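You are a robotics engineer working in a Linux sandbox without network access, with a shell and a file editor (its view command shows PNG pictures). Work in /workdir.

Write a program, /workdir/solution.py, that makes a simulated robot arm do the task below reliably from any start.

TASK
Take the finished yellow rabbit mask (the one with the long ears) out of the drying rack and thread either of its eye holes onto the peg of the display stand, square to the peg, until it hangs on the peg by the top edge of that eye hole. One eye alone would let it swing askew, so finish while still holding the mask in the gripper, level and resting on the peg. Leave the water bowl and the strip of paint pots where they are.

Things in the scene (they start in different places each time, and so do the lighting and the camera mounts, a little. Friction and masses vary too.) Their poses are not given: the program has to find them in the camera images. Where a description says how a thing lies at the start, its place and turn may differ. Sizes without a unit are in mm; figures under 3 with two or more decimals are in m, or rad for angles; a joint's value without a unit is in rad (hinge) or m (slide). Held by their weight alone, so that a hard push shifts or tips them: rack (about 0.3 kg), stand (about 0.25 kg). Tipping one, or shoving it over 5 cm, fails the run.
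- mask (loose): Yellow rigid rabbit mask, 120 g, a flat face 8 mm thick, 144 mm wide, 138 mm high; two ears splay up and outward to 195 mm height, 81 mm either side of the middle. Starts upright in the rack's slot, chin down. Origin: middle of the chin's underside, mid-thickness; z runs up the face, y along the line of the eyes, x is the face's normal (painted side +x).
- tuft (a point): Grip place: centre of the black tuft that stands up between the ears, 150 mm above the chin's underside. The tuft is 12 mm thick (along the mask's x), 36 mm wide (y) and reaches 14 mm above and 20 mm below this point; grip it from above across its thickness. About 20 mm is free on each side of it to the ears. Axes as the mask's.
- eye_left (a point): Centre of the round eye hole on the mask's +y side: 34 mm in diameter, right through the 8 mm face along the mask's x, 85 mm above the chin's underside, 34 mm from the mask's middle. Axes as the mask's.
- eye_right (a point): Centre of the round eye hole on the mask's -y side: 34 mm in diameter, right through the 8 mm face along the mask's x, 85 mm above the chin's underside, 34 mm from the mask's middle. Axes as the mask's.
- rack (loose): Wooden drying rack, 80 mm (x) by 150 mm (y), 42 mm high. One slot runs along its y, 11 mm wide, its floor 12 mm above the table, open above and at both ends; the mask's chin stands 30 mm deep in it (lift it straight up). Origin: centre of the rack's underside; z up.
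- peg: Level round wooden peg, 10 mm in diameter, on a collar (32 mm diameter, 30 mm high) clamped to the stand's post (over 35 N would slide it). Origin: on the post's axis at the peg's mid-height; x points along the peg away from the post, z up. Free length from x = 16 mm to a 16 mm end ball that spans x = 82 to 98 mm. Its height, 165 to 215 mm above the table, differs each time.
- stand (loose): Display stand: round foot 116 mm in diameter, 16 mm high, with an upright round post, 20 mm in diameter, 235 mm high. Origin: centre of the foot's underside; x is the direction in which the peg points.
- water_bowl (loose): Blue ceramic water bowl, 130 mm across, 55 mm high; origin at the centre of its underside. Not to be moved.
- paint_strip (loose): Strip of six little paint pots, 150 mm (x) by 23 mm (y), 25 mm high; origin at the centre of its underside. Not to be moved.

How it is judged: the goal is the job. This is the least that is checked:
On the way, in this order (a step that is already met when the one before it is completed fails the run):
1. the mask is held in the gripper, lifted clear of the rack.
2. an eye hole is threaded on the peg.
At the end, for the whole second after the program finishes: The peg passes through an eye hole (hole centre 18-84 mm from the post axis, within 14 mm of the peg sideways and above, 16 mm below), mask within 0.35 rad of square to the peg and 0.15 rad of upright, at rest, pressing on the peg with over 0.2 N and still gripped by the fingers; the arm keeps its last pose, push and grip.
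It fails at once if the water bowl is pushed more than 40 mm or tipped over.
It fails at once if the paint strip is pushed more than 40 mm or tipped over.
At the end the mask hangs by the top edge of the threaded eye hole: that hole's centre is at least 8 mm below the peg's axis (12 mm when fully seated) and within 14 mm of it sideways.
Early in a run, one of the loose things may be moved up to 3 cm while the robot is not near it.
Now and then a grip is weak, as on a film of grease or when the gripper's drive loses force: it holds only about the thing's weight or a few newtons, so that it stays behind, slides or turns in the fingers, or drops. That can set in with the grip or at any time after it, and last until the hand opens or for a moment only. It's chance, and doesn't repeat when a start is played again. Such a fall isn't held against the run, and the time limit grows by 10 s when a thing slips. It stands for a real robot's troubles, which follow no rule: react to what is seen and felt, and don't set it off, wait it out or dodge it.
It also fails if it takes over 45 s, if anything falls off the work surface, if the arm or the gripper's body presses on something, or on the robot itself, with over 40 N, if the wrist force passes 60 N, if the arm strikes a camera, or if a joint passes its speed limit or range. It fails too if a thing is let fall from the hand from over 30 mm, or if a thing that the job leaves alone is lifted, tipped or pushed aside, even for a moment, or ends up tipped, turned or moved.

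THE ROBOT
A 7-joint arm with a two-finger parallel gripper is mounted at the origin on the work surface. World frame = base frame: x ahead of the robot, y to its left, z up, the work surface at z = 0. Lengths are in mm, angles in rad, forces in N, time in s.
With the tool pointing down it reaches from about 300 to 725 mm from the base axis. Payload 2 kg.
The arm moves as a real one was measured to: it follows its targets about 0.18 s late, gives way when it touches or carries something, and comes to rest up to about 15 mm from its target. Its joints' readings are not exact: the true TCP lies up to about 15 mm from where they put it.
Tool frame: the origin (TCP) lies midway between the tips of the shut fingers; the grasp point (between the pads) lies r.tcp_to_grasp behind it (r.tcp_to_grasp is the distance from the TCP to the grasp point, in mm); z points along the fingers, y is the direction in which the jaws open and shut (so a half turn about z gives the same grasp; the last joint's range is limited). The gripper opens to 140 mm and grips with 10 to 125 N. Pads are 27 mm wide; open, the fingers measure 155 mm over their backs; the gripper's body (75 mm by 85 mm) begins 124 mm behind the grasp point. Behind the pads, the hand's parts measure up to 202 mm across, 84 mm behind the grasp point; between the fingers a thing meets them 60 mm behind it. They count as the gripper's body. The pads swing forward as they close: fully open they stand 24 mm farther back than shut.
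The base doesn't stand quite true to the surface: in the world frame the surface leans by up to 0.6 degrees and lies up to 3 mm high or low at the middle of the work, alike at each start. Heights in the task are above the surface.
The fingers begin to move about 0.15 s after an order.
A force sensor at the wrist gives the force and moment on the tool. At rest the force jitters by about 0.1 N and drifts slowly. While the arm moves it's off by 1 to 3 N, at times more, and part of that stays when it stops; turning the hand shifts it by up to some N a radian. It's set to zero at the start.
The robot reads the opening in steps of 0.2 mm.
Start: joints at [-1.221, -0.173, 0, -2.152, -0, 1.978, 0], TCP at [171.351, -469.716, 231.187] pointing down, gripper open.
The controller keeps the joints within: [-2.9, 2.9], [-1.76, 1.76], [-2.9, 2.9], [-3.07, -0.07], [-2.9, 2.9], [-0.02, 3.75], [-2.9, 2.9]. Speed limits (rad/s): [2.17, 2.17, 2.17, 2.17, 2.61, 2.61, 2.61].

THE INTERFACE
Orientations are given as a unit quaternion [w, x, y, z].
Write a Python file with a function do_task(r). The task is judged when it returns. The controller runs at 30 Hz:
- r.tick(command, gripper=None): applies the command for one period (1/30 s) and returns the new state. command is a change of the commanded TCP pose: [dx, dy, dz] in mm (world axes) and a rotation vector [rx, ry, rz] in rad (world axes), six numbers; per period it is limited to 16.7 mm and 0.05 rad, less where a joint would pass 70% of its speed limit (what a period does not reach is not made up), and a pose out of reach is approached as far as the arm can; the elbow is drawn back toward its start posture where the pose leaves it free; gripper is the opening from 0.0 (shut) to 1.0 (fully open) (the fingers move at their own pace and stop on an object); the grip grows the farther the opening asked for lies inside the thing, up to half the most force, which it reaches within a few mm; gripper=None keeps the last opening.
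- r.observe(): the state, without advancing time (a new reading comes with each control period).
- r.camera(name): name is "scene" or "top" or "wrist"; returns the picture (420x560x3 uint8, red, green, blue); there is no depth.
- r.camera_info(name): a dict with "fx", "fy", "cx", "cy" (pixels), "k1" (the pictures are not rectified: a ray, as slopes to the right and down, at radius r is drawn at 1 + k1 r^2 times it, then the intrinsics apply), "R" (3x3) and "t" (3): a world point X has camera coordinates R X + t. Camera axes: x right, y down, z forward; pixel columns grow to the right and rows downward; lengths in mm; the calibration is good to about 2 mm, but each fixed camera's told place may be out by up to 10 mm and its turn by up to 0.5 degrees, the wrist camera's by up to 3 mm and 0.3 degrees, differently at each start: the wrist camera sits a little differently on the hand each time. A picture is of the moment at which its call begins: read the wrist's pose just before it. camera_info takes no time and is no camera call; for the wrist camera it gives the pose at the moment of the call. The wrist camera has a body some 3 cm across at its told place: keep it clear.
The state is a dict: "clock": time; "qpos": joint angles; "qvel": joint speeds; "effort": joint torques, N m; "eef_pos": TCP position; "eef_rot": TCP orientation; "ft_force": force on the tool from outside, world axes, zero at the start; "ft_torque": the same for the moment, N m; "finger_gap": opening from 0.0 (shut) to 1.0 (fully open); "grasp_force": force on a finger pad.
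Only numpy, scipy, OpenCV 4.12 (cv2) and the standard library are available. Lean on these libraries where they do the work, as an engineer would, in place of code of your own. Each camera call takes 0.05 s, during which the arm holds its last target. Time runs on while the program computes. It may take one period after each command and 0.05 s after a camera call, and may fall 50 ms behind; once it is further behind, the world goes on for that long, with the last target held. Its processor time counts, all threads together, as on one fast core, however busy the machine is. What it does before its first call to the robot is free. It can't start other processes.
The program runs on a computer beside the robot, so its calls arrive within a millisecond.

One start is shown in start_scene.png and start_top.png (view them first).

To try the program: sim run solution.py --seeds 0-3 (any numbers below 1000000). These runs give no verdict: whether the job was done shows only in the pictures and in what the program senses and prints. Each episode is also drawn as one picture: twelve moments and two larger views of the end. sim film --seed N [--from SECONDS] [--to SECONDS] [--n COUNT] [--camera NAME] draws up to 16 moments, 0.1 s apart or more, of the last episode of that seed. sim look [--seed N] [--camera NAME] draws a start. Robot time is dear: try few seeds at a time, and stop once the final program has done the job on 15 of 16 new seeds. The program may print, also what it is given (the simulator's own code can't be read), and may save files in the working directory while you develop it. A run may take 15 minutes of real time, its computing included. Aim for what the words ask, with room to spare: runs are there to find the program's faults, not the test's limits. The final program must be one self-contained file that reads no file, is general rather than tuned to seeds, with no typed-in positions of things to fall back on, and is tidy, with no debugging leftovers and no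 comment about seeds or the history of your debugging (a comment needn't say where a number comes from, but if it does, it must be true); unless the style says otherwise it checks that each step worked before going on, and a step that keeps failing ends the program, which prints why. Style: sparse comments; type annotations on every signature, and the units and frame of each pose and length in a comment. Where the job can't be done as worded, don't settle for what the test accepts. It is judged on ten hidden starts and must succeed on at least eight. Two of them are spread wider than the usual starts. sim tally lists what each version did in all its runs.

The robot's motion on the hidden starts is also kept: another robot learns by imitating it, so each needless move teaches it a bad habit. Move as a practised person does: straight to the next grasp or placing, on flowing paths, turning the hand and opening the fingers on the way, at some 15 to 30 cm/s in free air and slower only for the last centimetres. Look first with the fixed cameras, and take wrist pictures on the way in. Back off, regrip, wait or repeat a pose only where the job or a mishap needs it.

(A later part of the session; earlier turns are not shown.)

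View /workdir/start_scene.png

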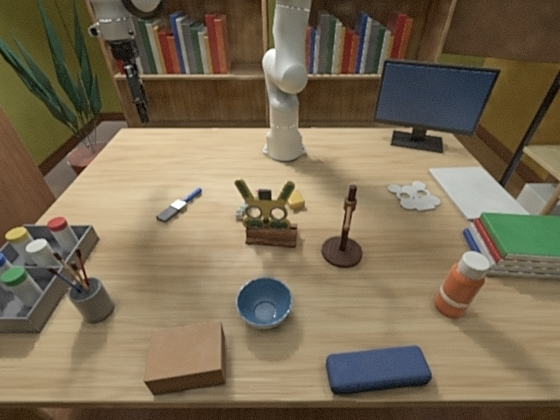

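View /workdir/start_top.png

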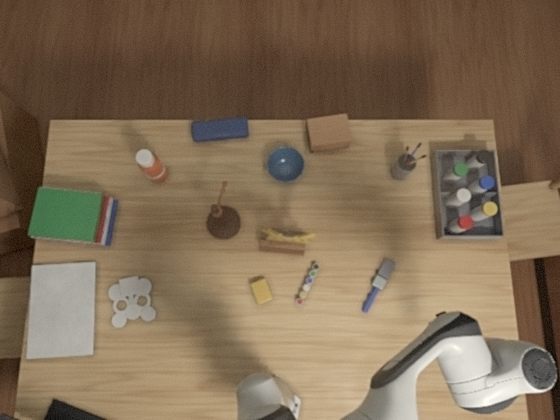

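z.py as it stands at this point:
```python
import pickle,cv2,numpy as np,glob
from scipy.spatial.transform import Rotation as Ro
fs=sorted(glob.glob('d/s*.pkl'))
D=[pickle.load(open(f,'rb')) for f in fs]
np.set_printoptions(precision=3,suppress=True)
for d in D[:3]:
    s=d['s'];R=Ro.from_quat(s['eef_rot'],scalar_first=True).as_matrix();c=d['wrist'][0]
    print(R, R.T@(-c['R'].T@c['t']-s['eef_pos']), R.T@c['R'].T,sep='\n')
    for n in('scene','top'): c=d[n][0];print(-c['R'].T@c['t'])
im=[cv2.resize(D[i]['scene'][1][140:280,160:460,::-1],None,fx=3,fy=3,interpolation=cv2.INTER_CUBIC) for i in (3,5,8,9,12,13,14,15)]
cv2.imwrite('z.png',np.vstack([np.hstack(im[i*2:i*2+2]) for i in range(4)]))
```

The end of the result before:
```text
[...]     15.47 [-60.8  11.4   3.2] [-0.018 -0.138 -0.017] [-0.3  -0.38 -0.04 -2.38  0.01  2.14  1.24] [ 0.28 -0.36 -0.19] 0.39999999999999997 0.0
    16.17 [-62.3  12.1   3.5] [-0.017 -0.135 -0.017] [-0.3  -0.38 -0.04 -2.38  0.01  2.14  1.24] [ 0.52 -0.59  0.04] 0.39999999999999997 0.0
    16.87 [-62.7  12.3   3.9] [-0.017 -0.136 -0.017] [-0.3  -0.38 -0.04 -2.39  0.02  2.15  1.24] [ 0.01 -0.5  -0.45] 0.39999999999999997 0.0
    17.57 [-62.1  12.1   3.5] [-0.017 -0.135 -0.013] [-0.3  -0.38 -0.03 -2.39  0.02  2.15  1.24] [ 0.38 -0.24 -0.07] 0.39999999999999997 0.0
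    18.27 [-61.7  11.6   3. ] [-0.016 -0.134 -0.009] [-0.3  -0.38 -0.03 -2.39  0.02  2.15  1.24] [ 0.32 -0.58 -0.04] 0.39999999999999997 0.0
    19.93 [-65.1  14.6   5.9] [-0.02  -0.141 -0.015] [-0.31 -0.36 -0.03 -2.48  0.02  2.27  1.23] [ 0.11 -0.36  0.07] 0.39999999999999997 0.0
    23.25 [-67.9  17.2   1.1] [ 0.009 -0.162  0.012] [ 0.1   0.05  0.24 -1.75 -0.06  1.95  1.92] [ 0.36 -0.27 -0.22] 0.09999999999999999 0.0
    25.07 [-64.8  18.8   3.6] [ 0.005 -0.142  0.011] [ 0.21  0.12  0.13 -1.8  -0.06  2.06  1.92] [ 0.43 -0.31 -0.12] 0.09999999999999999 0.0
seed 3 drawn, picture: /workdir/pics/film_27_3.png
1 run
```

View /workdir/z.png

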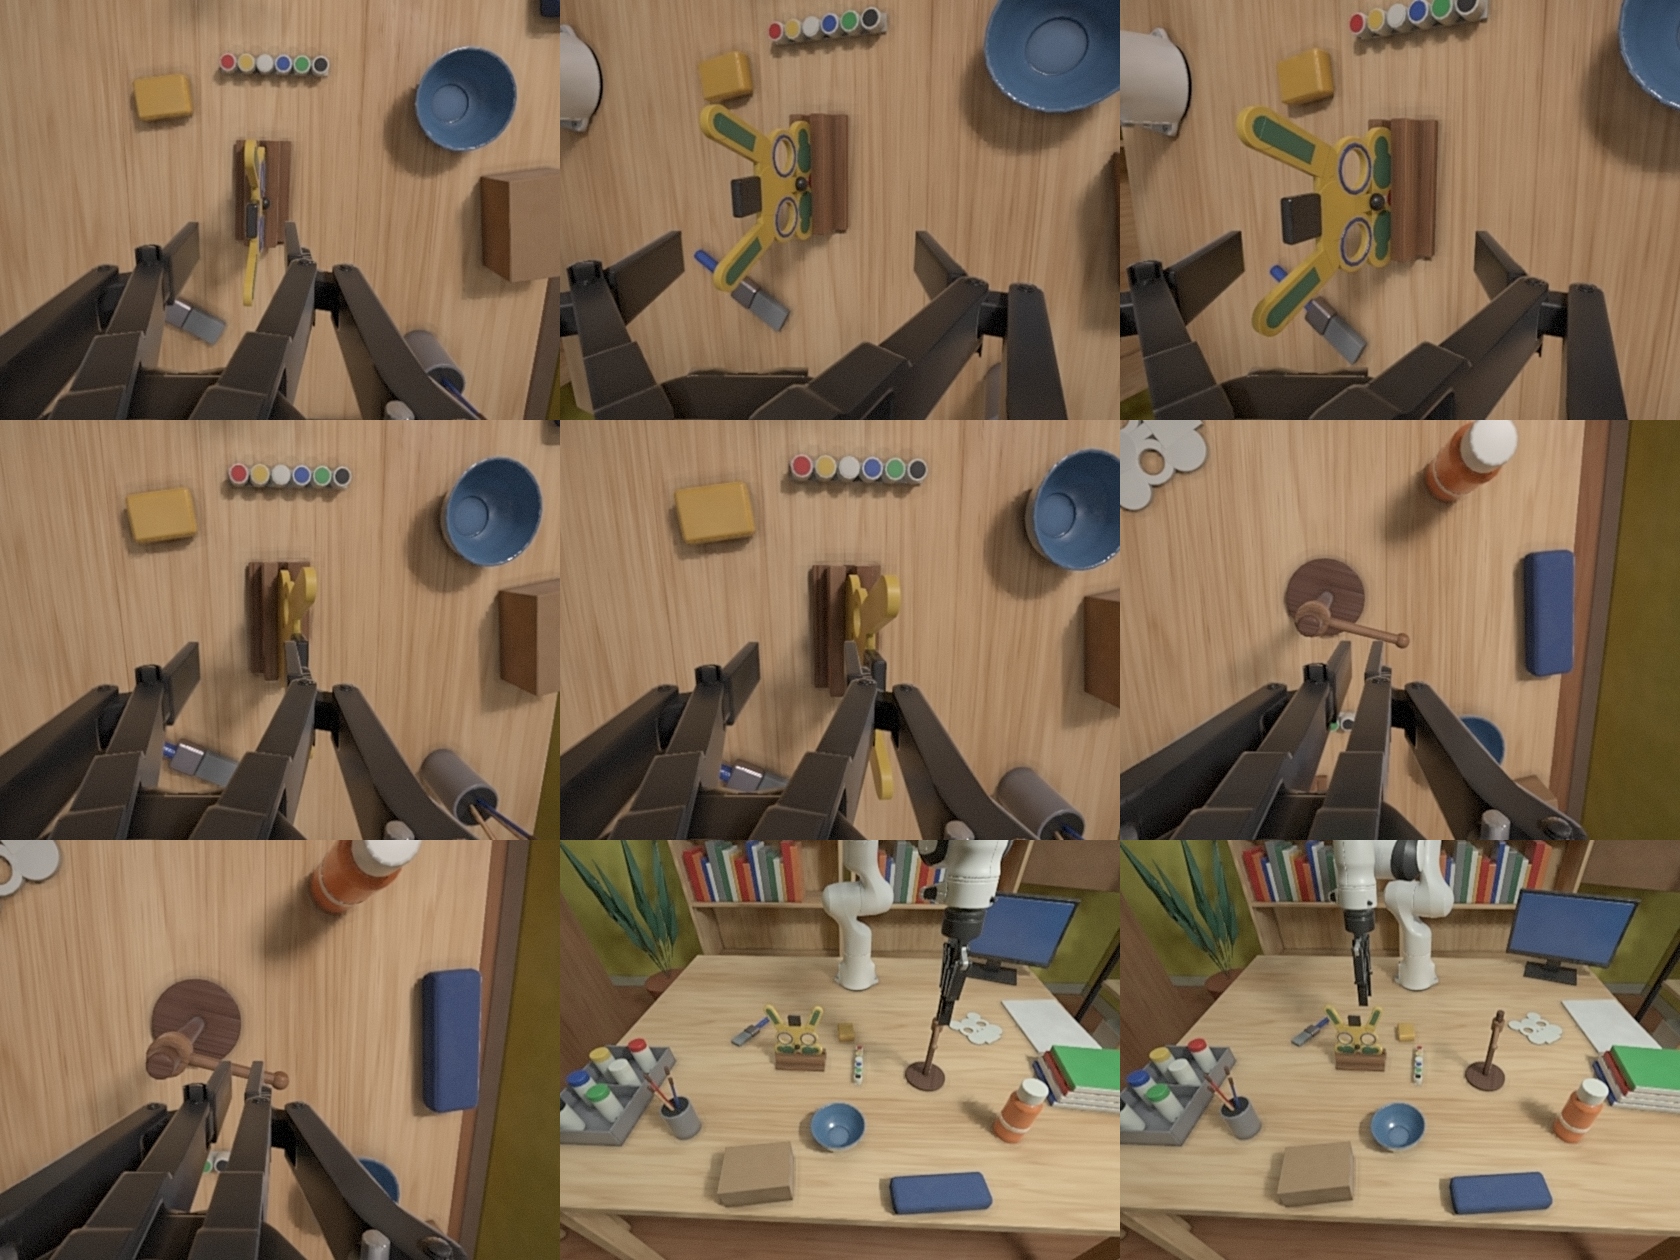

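```bash
cd /workdir; cat > z.py <<'E'
import pickle,cv2,numpy as np
log,p=pickle.load(open('ex.pkl','rb'))
a=cv2.resize(p[2]['wrist'][1][90:350,100:330,::-1],None,fx=4,fy=4,interpolation=cv2.INTER_CUBIC)
b=cv2.resize(p[1]['wrist'][1][90:350,100:330,::-1],None,fx=4,fy=4,interpolation=cv2.INTER_CUBIC)
cv2.imwrite('z.png',np.hstack([a,b]))
a=cv2.resize(p[0]['wrist'][1][110:330,180:340,::-1],None,fx=4,fy=4,interpolation=cv2.INTER_CUBIC)
b=cv2.resize(p[5]['wrist'][1][110:330,150:320,::-1],None,fx=4,fy=4,interpolation=cv2.INTER_CUBIC)
cv2.imwrite('z2.png',np.hstack([a,b]))
np.set_printoptions(precision=1,suppress=True,linewidth=150)
for i in list(range(0,125,4)): print(i,round(log[i][2]['clock'],2),log[i][0],log[i][2]['eef_pos']-log[i][0],log[i][2]['eef_pos']-log[max(i-5,0)][0],log[i][2]['ft_force'])
k=[i for i,l in enumerate(log) if 12.6<l[2]['clock']<18.3]
for i in k[::3]: print(round(log[i][2]['clock'],2),log[i][0]-log[k[0]-1][0],log[i][2]['eef_pos']-log[k[0]-1][2]['eef_pos'],log[i][2]['ft_force'])
E
python3 z.py
```

View /workdir/z.png

View /workdir/z2.png

```text
0 0.03 [ 171.5 -470.1  232.1] [-0. -0. -0.] [-0. -0. -0.] [ 0.3 -0.  -0.1]
4 0.17 [ 173.1 -469.2  232.6] [-1.6 -1.  -0.5] [-0. -0. -0.] [-0.1 -0.2 -0.2]
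8 0.3 [ 179.6 -465.2  234.8] [-7.7 -4.8 -2.8] [-0.5 -0.4 -0.3] [-0.5  0.1 -0.6]
12 0.43 [ 193.  -457.   239.4] [-17.5 -11.7  -7.3] [-1.9 -2.1 -2. ] [-1.2 -0.2 -0.7]
16 0.57 [ 213.4 -444.5  246.4] [-27.1 -20.  -13.4] [-2.7 -5.  -5.1] [-1.1 -0.5 -0.3]
20 0.7 [ 239.7 -428.3  255.3] [-35.1 -26.3 -18.3] [-3.1 -6.6 -7.4] [-0.5 -0.4 -0.5]
24 0.83 [ 270.  -409.8  265.6] [-40.1 -29.7 -20.3] [-2.8 -6.8 -7.6] [-0.5  0.8 -1.6]
28 0.97 [ 301.6 -390.4  276.4] [-41.5 -30.4 -20.2] [-2.1 -6.2 -6.8] [-0.5 -0.  -0.9]
32 1.1 [ 331.8 -371.8  286.7] [-39.9 -28.7 -19. ] [-1.8 -5.3 -6. ] [ 0.6 -0.  -0.6]
36 1.23 [ 358.1 -355.7  295.7] [-36.3 -24.5 -16.5] [-2.7 -3.9 -5.1] [ 0.2  0.2 -0. ]
40 1.37 [ 378.5 -343.2  302.7] [-31.3 -18.3 -12. ] [-4.9 -2.  -3. ] [ 0.1 -0.4  1.1]
44 1.5 [ 391.9 -335.   307.2] [-24.2 -11.7  -7.4] [-6.4 -0.8 -1.3] [ 0.1 -0.  -0.6]
48 1.63 [ 398.4 -331.   309.5] [-15.6  -6.1  -4.2] [-6.4 -0.5 -1.1] [ 0.4 -0.2  0. ]
52 1.77 [ 400. -330.  310.] [-8.2 -2.4 -2.6] [-5.6 -0.8 -1.7] [ 0.8 -0.5  0.3]
56 1.9 [ 400. -330.  310.] [-4.1 -0.9 -2.4] [-4.  -0.9 -2.4] [ 0.4 -0.7 -0.6]
60 2.03 [ 400.1 -329.9  310. ] [-3.1 -1.  -2.7] [-3.  -0.9 -2.7] [ 0.3 -0.7 -0.7]
64 2.17 [ 402.2 -326.8  309.7] [-5.  -4.2 -2.4] [-2.9 -1.  -2.7] [ 0.  -0.7 -0.5]
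68 2.3 [ 408.7 -317.4  308.8] [-10.1 -11.8  -1.4] [-2.8 -1.1 -2.5] [-0.1 -1.2 -0.4]
72 2.43 [ 420.2 -300.7  307.2] [-16.3 -21.8   0.1] [-2.6 -2.  -1.8] [-0.  -1.4  0.2]
76 2.57 [ 436.1 -277.8  304.9] [-21.9 -31.4   1.9] [-2.7 -3.6 -0.8] [-0.9 -1.4 -0.5]
80 2.7 [ 454.5 -251.2  302.3] [-25.8 -37.5   3.3] [-3.1 -4.7  0.1] [ 0.1 -1.  -1.3]
84 2.83 [ 473.1 -224.2  299.7] [-27.7 -37.6   3.5] [-4.3 -3.8  0.2] [ 0.3 -0.6  0.3]
88 2.97 [ 489.8 -200.1  297.4] [-28.1 -32.2   2.3] [-6.9 -1.5 -0.7] [ 0.7 -0.8 -1.3]
92 3.1 [ 502.5 -181.6  295.6] [-25.2 -23.8   1. ] [-8.6  0.2 -1.3] [-0.7 -0.4 -0.6]
96 3.23 [ 510.3 -170.4  294.5] [-19.6 -13.9  -0.1] [-9.1  1.3 -1.6] [ 0.4 -0.3 -0.6]
100 3.37 [ 513.4 -166.   294. ] [-13.4  -4.7  -1.1] [-8.9  1.9 -1.8] [ 0.3 -0.2 -0.9]
104 3.5 [ 513.7 -165.6  294. ] [-8.7  1.6 -2. ] [-8.   2.7 -2.1] [ 0.5 -0.2 -0.5]
108 3.63 [ 513.7 -165.6  294. ] [-6.7  3.2 -2.2] [-6.7  3.2 -2.2] [ 0.5 -0.4 -0.9]
112 3.77 [ 513.7 -165.6  294. ] [-6.5  2.4 -2. ] [-6.5  2.4 -2. ] [ 0.4 -0.4 -0.5]
116 3.9 [ 513.7 -165.6  294. ] [-6.4  1.9 -1.8] [-6.4  1.9 -1.8] [ 0.1 -0.4 -0.3]
120 4.03 [ 513.7 -165.6  294. ] [-6.3  2.1 -1.7] [-6.3  2.1 -1.7] [ 0.1 -0.5 -0.4]
124 4.32 [ 513.7 -165.6  294. ] [-6.1  3.  -1.7] [-6.   3.  -1.7] [ 0.2 -0.5 -0.3]
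12.7 [0.1 0.  0. ] [-0. -0.  0.] [ 0.1 -0.6 -0.3]
12.8 [2.4 0.  0. ] [ 0. -0.  0.] [ 0.4 -0.5 -0.4]
12.9 [3. 0. 0.] [0.4 0.2 0.2] [ 0.4 -0.3 -0.6]
13.0 [3. 0. 0.] [1.  0.5 0.4] [ 0.4 -0.4 -0.6]
13.1 [3. 0. 0.] [1.2 0.8 0.4] [ 0.2 -0.5 -0.3]
13.2 [3. 0. 0.] [1.3 0.9 0.5] [ 0.2 -0.4 -0.3]
13.3 [3. 0. 0.] [1.3 0.8 0.5] [ 0.3 -0.4 -0.3]
13.4 [3.1 0.  0. ] [1.3 0.8 0.5] [ 0.3 -0.5 -0.3]
13.5 [5.4 0.  0. ] [1.3 0.8 0.5] [ 0.2 -0.5 -0.6]
13.6 [6. 0. 0.] [1.7 0.9 0.7] [ 0.2 -0.5 -0.9]
13.7 [6. 0. 0.] [2.2 1.3 0.8] [ 0.4 -0.4 -0.3]
13.8 [6. 0. 0.] [2.5 1.5 0.9] [-0.1 -0.6 -0.3]
13.9 [6. 0. 0.] [2.5 1.6 0.9] [ 0.1 -0.4 -0.3]
14.0 [6. 0. 0.] [2.5 1.5 0.9] [-0.1 -0.4 -0. ]
14.1 [5.9 0.  0. ] [2.5 1.5 0.9] [-0.  -0.4 -0.1]
14.2 [3.6 0.  0. ] [2.5 1.5 0.9] [ 0.1 -0.2 -0.5]
14.3 [3. 0. 0.] [2.4 1.2 0.9] [ 0.3 -0.4 -0.3]
14.4 [3. 0. 0.] [2.2 0.7 0.9] [ 0.2 -0.8 -0.5]
14.5 [3. 0. 0.] [2.1 0.4 0.9] [ 0.2 -0.5 -0.5]
14.6 [3. 0. 0.] [2.1 0.3 0.9] [-0.1 -0.5 -0.4]
14.7 [3. 0. 0.] [2.1 0.4 1. ] [ 0.  -0.4 -0.2]
14.8 [2.9 0.  0. ] [2.1 0.4 1. ] [ 0.1 -0.5 -0.3]
14.9 [0.6 0.  0. ] [2.1 0.5 1. ] [-0.2 -0.5 -0.5]
15.0 [0. 0. 0.] [2.  0.2 0.8] [-0.1 -0.3 -0.3]
15.1 [0. 0. 0.] [ 1.5 -0.2  0.4] [-0.1 -0.8 -0.1]
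15.2 [0. 0. 0.] [ 1.2 -0.4  0.2] [ 0.3 -0.8 -0.3]
15.3 [0. 0. 0.] [ 1.1 -0.4  0.1] [ 0.2 -0.6 -0.1]
15.4 [0. 0. 0.] [ 1.1 -0.4  0.1] [ 0.1 -0.6 -0.2]
15.5 [ 0.   0.  -0.1] [ 1.1 -0.3  0.1] [ 0.3 -0.4 -0.2]
15.6 [ 0.   0.  -2.4] [ 1.1 -0.3  0. ] [ 0.3 -0.2 -0.3]
15.7 [ 0.  0. -3.] [ 0.6 -0.1 -0.6] [ 0.9 -0.7 -0.1]
15.8 [ 0.  0. -3.] [-0.   0.2 -1.7] [ 0.6 -0.7 -0.1]
15.9 [ 0.  0. -3.] [-0.4  0.3 -2.4] [-0.1 -0.6 -0.2]
16.0 [ 0.  0. -3.] [-0.5  0.3 -2.6] [ 0.6 -0.8 -0. ]
16.1 [ 0.  0. -3.] [-0.5  0.3 -2.6] [ 0.8 -0.6 -0.1]
16.2 [ 0.   0.  -3.1] [-0.5  0.3 -2.6] [ 0.4 -0.7  0. ]
16.3 [ 0.   0.  -5.4] [-0.4  0.3 -2.6] [ 0.7 -0.8  0.3]
16.4 [ 0.  0. -6.] [-0.4  0.3 -3.2] [ 0.1 -1.   0.2]
16.5 [ 0.  0. -6.] [-0.6  0.4 -4.3] [ 0.1 -0.7 -0.1]
16.6 [ 0.  0. -6.] [-0.8  0.5 -5.1] [-0.1 -0.2 -0.6]
16.7 [ 0.  0. -6.] [-0.9  0.5 -5.3] [ 0.1 -0.5 -0.1]
16.8 [ 0.  0. -6.] [-0.8  0.5 -5.3] [ 0.2 -0.4 -0.6]
16.9 [ 0.   0.1 -6. ] [-0.8  0.5 -5.3] [ 0.2 -0.5 -0.2]
17.0 [ 0.   2.4 -6. ] [-0.8  0.6 -5.3] [-0.  -0.5 -0.1]
17.1 [ 0.  3. -6.] [-0.6  1.3 -5.4] [ 0.3 -0.6 -0.1]
17.2 [ 0.  3. -6.] [-0.4  2.5 -5.5] [ 0.5  0.1 -0. ]
17.3 [ 0.  3. -6.] [-0.3  3.1 -5.7] [ 0.5 -0.4 -0. ]
17.4 [ 0.  3. -6.] [-0.2  3.3 -5.7] [-0.  -0.3 -0.4]
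17.5 [ 0.  3. -6.] [-0.2  3.3 -5.7] [ 0.2 -0.3 -0. ]
17.6 [ 0.   3.1 -6. ] [-0.2  3.3 -5.7] [ 0.4 -0.3  0. ]
17.7 [ 0.   5.4 -6. ] [-0.2  3.3 -5.7] [ 0.4 -0.3 -0.1]
17.8 [ 0.  6. -6.] [-0.1  3.9 -5.8] [ 0.2 -0.4  0.2]
17.9 [ 0.  6. -6.] [ 0.1  5.  -6. ] [ 0.1 -0.6 -0.2]
18.0 [ 0.  6. -6.] [ 0.2  5.7 -6.1] [ 0.5 -0.3 -0.2]
18.1 [ 0.  6. -6.] [ 0.2  5.8 -6.2] [ 0.2 -0.6 -0.2]
18.2 [ 0.  6. -6.] [ 0.2  5.8 -6.2] [ 0.3 -0.5  0. ]
```

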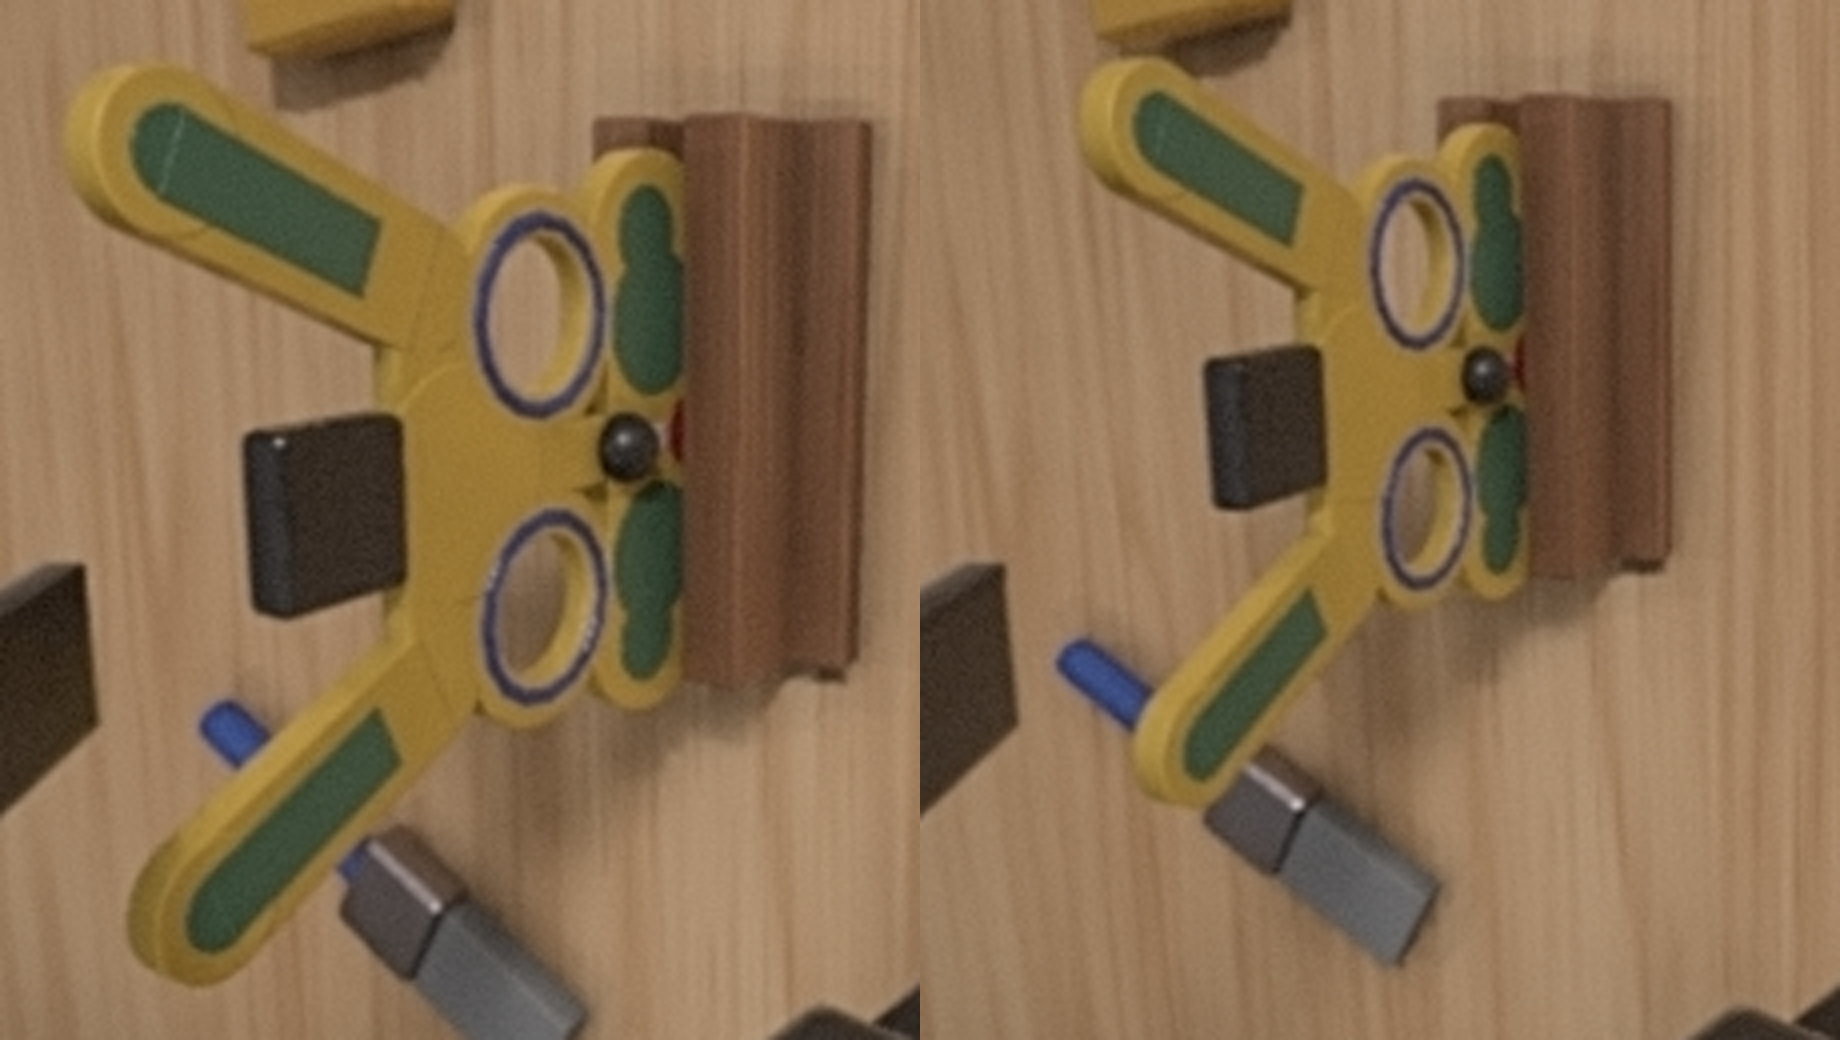

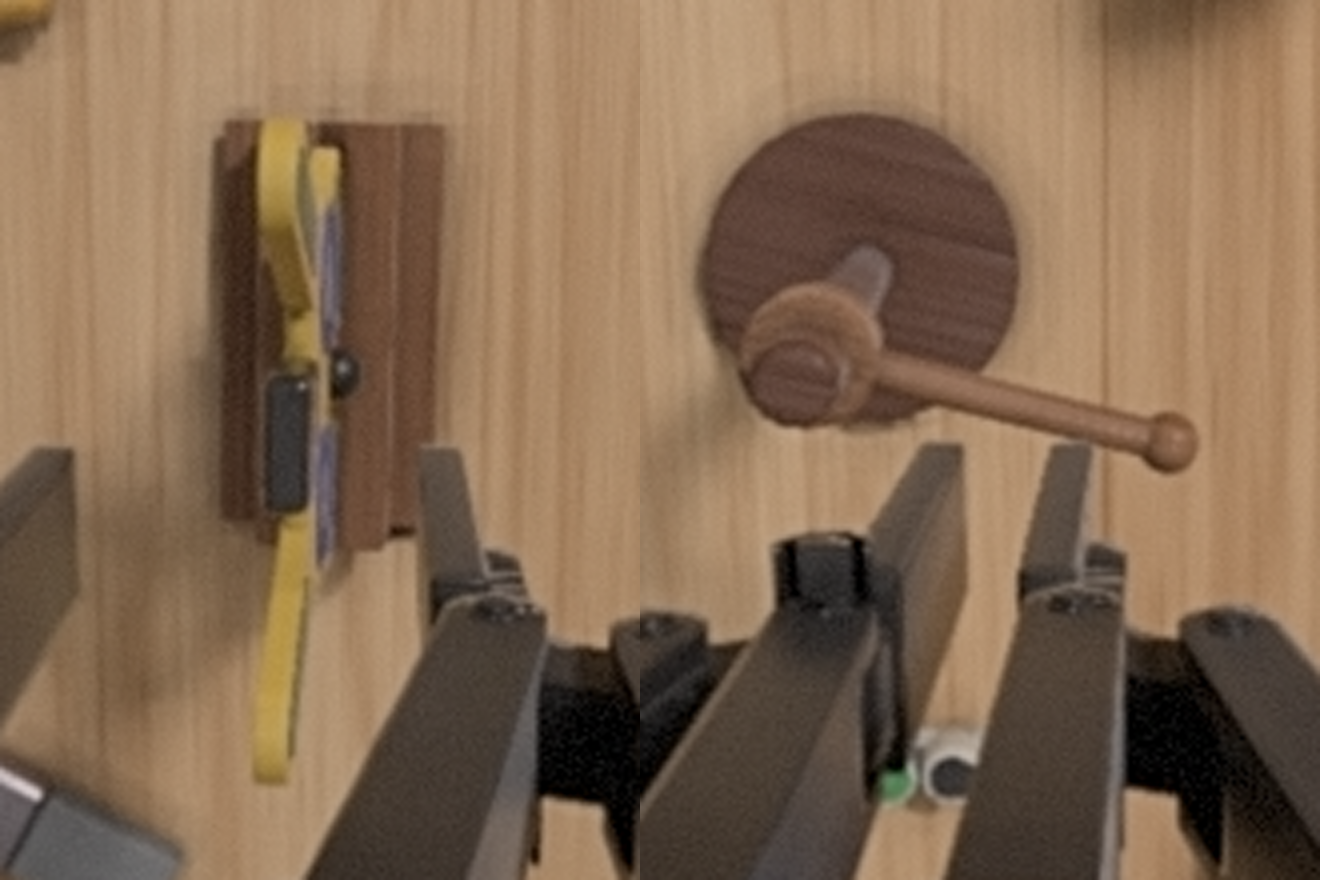

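```bash
cd /workdir; cat > z.py <<'E'
import pickle,cv2,numpy as np
from scipy.optimize import least_squares
from scipy.spatial.transform import Rotation as Ro
log,p=pickle.load(open('ex.pkl','rb'))
def proj(c,X):
    q=X@c['R'].T+c['t'];n=q[...,:2]/q[...,2:];n=n*(1+c['k1']*(n**2).sum(-1,keepdims=True));return n*[c['fx'],c['fy']]+[c['cx'],c['cy']]
f=lambda u,v,ox=0:[(u-ox+.5)/4-.5+100,(v+.5)/4-.5+90]
P=np.array([[4.5,34,85],[4.5,-34,85],[6,18,164],[6,-18,164],[-6,18,164],[-6,-18,164]])
o2=np.array([f(541,313),f(545,606),f(281,427),f(286,620),f(243,431),f(250,610)])
o1=np.array([f(1417,263,920),f(1428,508,920),f(1234,352,920),f(1241,512,920),f(1202,356,920),f(1212,506,920)])
def res(x):
    X=Ro.from_rotvec(x[3:6]).apply(P)+x[:3]
    return np.r_[(proj(p[2]['wrist'][0],X)-o2).ravel(),(proj(p[1]['wrist'][0],X)-o1).ravel(),x[3:5]*100]
s=least_squares(res,[513,-165,12,0,0,0]);print(s.x,s.fun.round(1));x=s.x
Y,Z=np.meshgrid(np.arange(-100,100,.2),np.arange(210,0,-.2))
out=[]
for k in(2,1):
    X=Ro.from_rotvec(x[3:6]).apply(np.c_[np.full(Y.size,4.2),Y.ravel(),Z.ravel()])+x[:3]
    uv=proj(p[k]['wrist'][0],X).reshape(*Y.shape,2).astype('f4')
    im=cv2.remap(p[k]['wrist'][1][...,::-1].copy(),uv[...,0],uv[...,1],cv2.INTER_CUBIC)
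    for g in range(-100,100,20): cv2.line(im,((g+100)*5,0),((g+100)*5,1050),(255,255,255),1);cv2.putText(im,str(g),((g+100)*5,1040),0,.5,(0,0,0))
    for g in range(0,210,20): cv2.line(im,(0,(210-g)*5),(1000,(210-g)*5),(255,255,255),1);cv2.putText(im,str(g),(0,(210-g)*5),0,.5,(0,0,0))
    out.append(im)
cv2.imwrite('z.png',np.hstack(out))
E
python3 z.py
```

View /workdir/z.png

```text
[ 5.03647448e+02 -1.82345896e+02  1.04472603e+01 -2.14438214e-02
 -1.00614384e-02 -1.72874735e-02] [ 0.4  0.5  0.3 -0.9  0.5  1.6  1.6  0.8 -1.2 -1.  -0.4  0.7 -0.4 -0.5
 -0.9 -1.4  1.   0.7  1.7 -0.4 -1.6 -0.9 -1.4 -0.  -2.1 -1. ]
```

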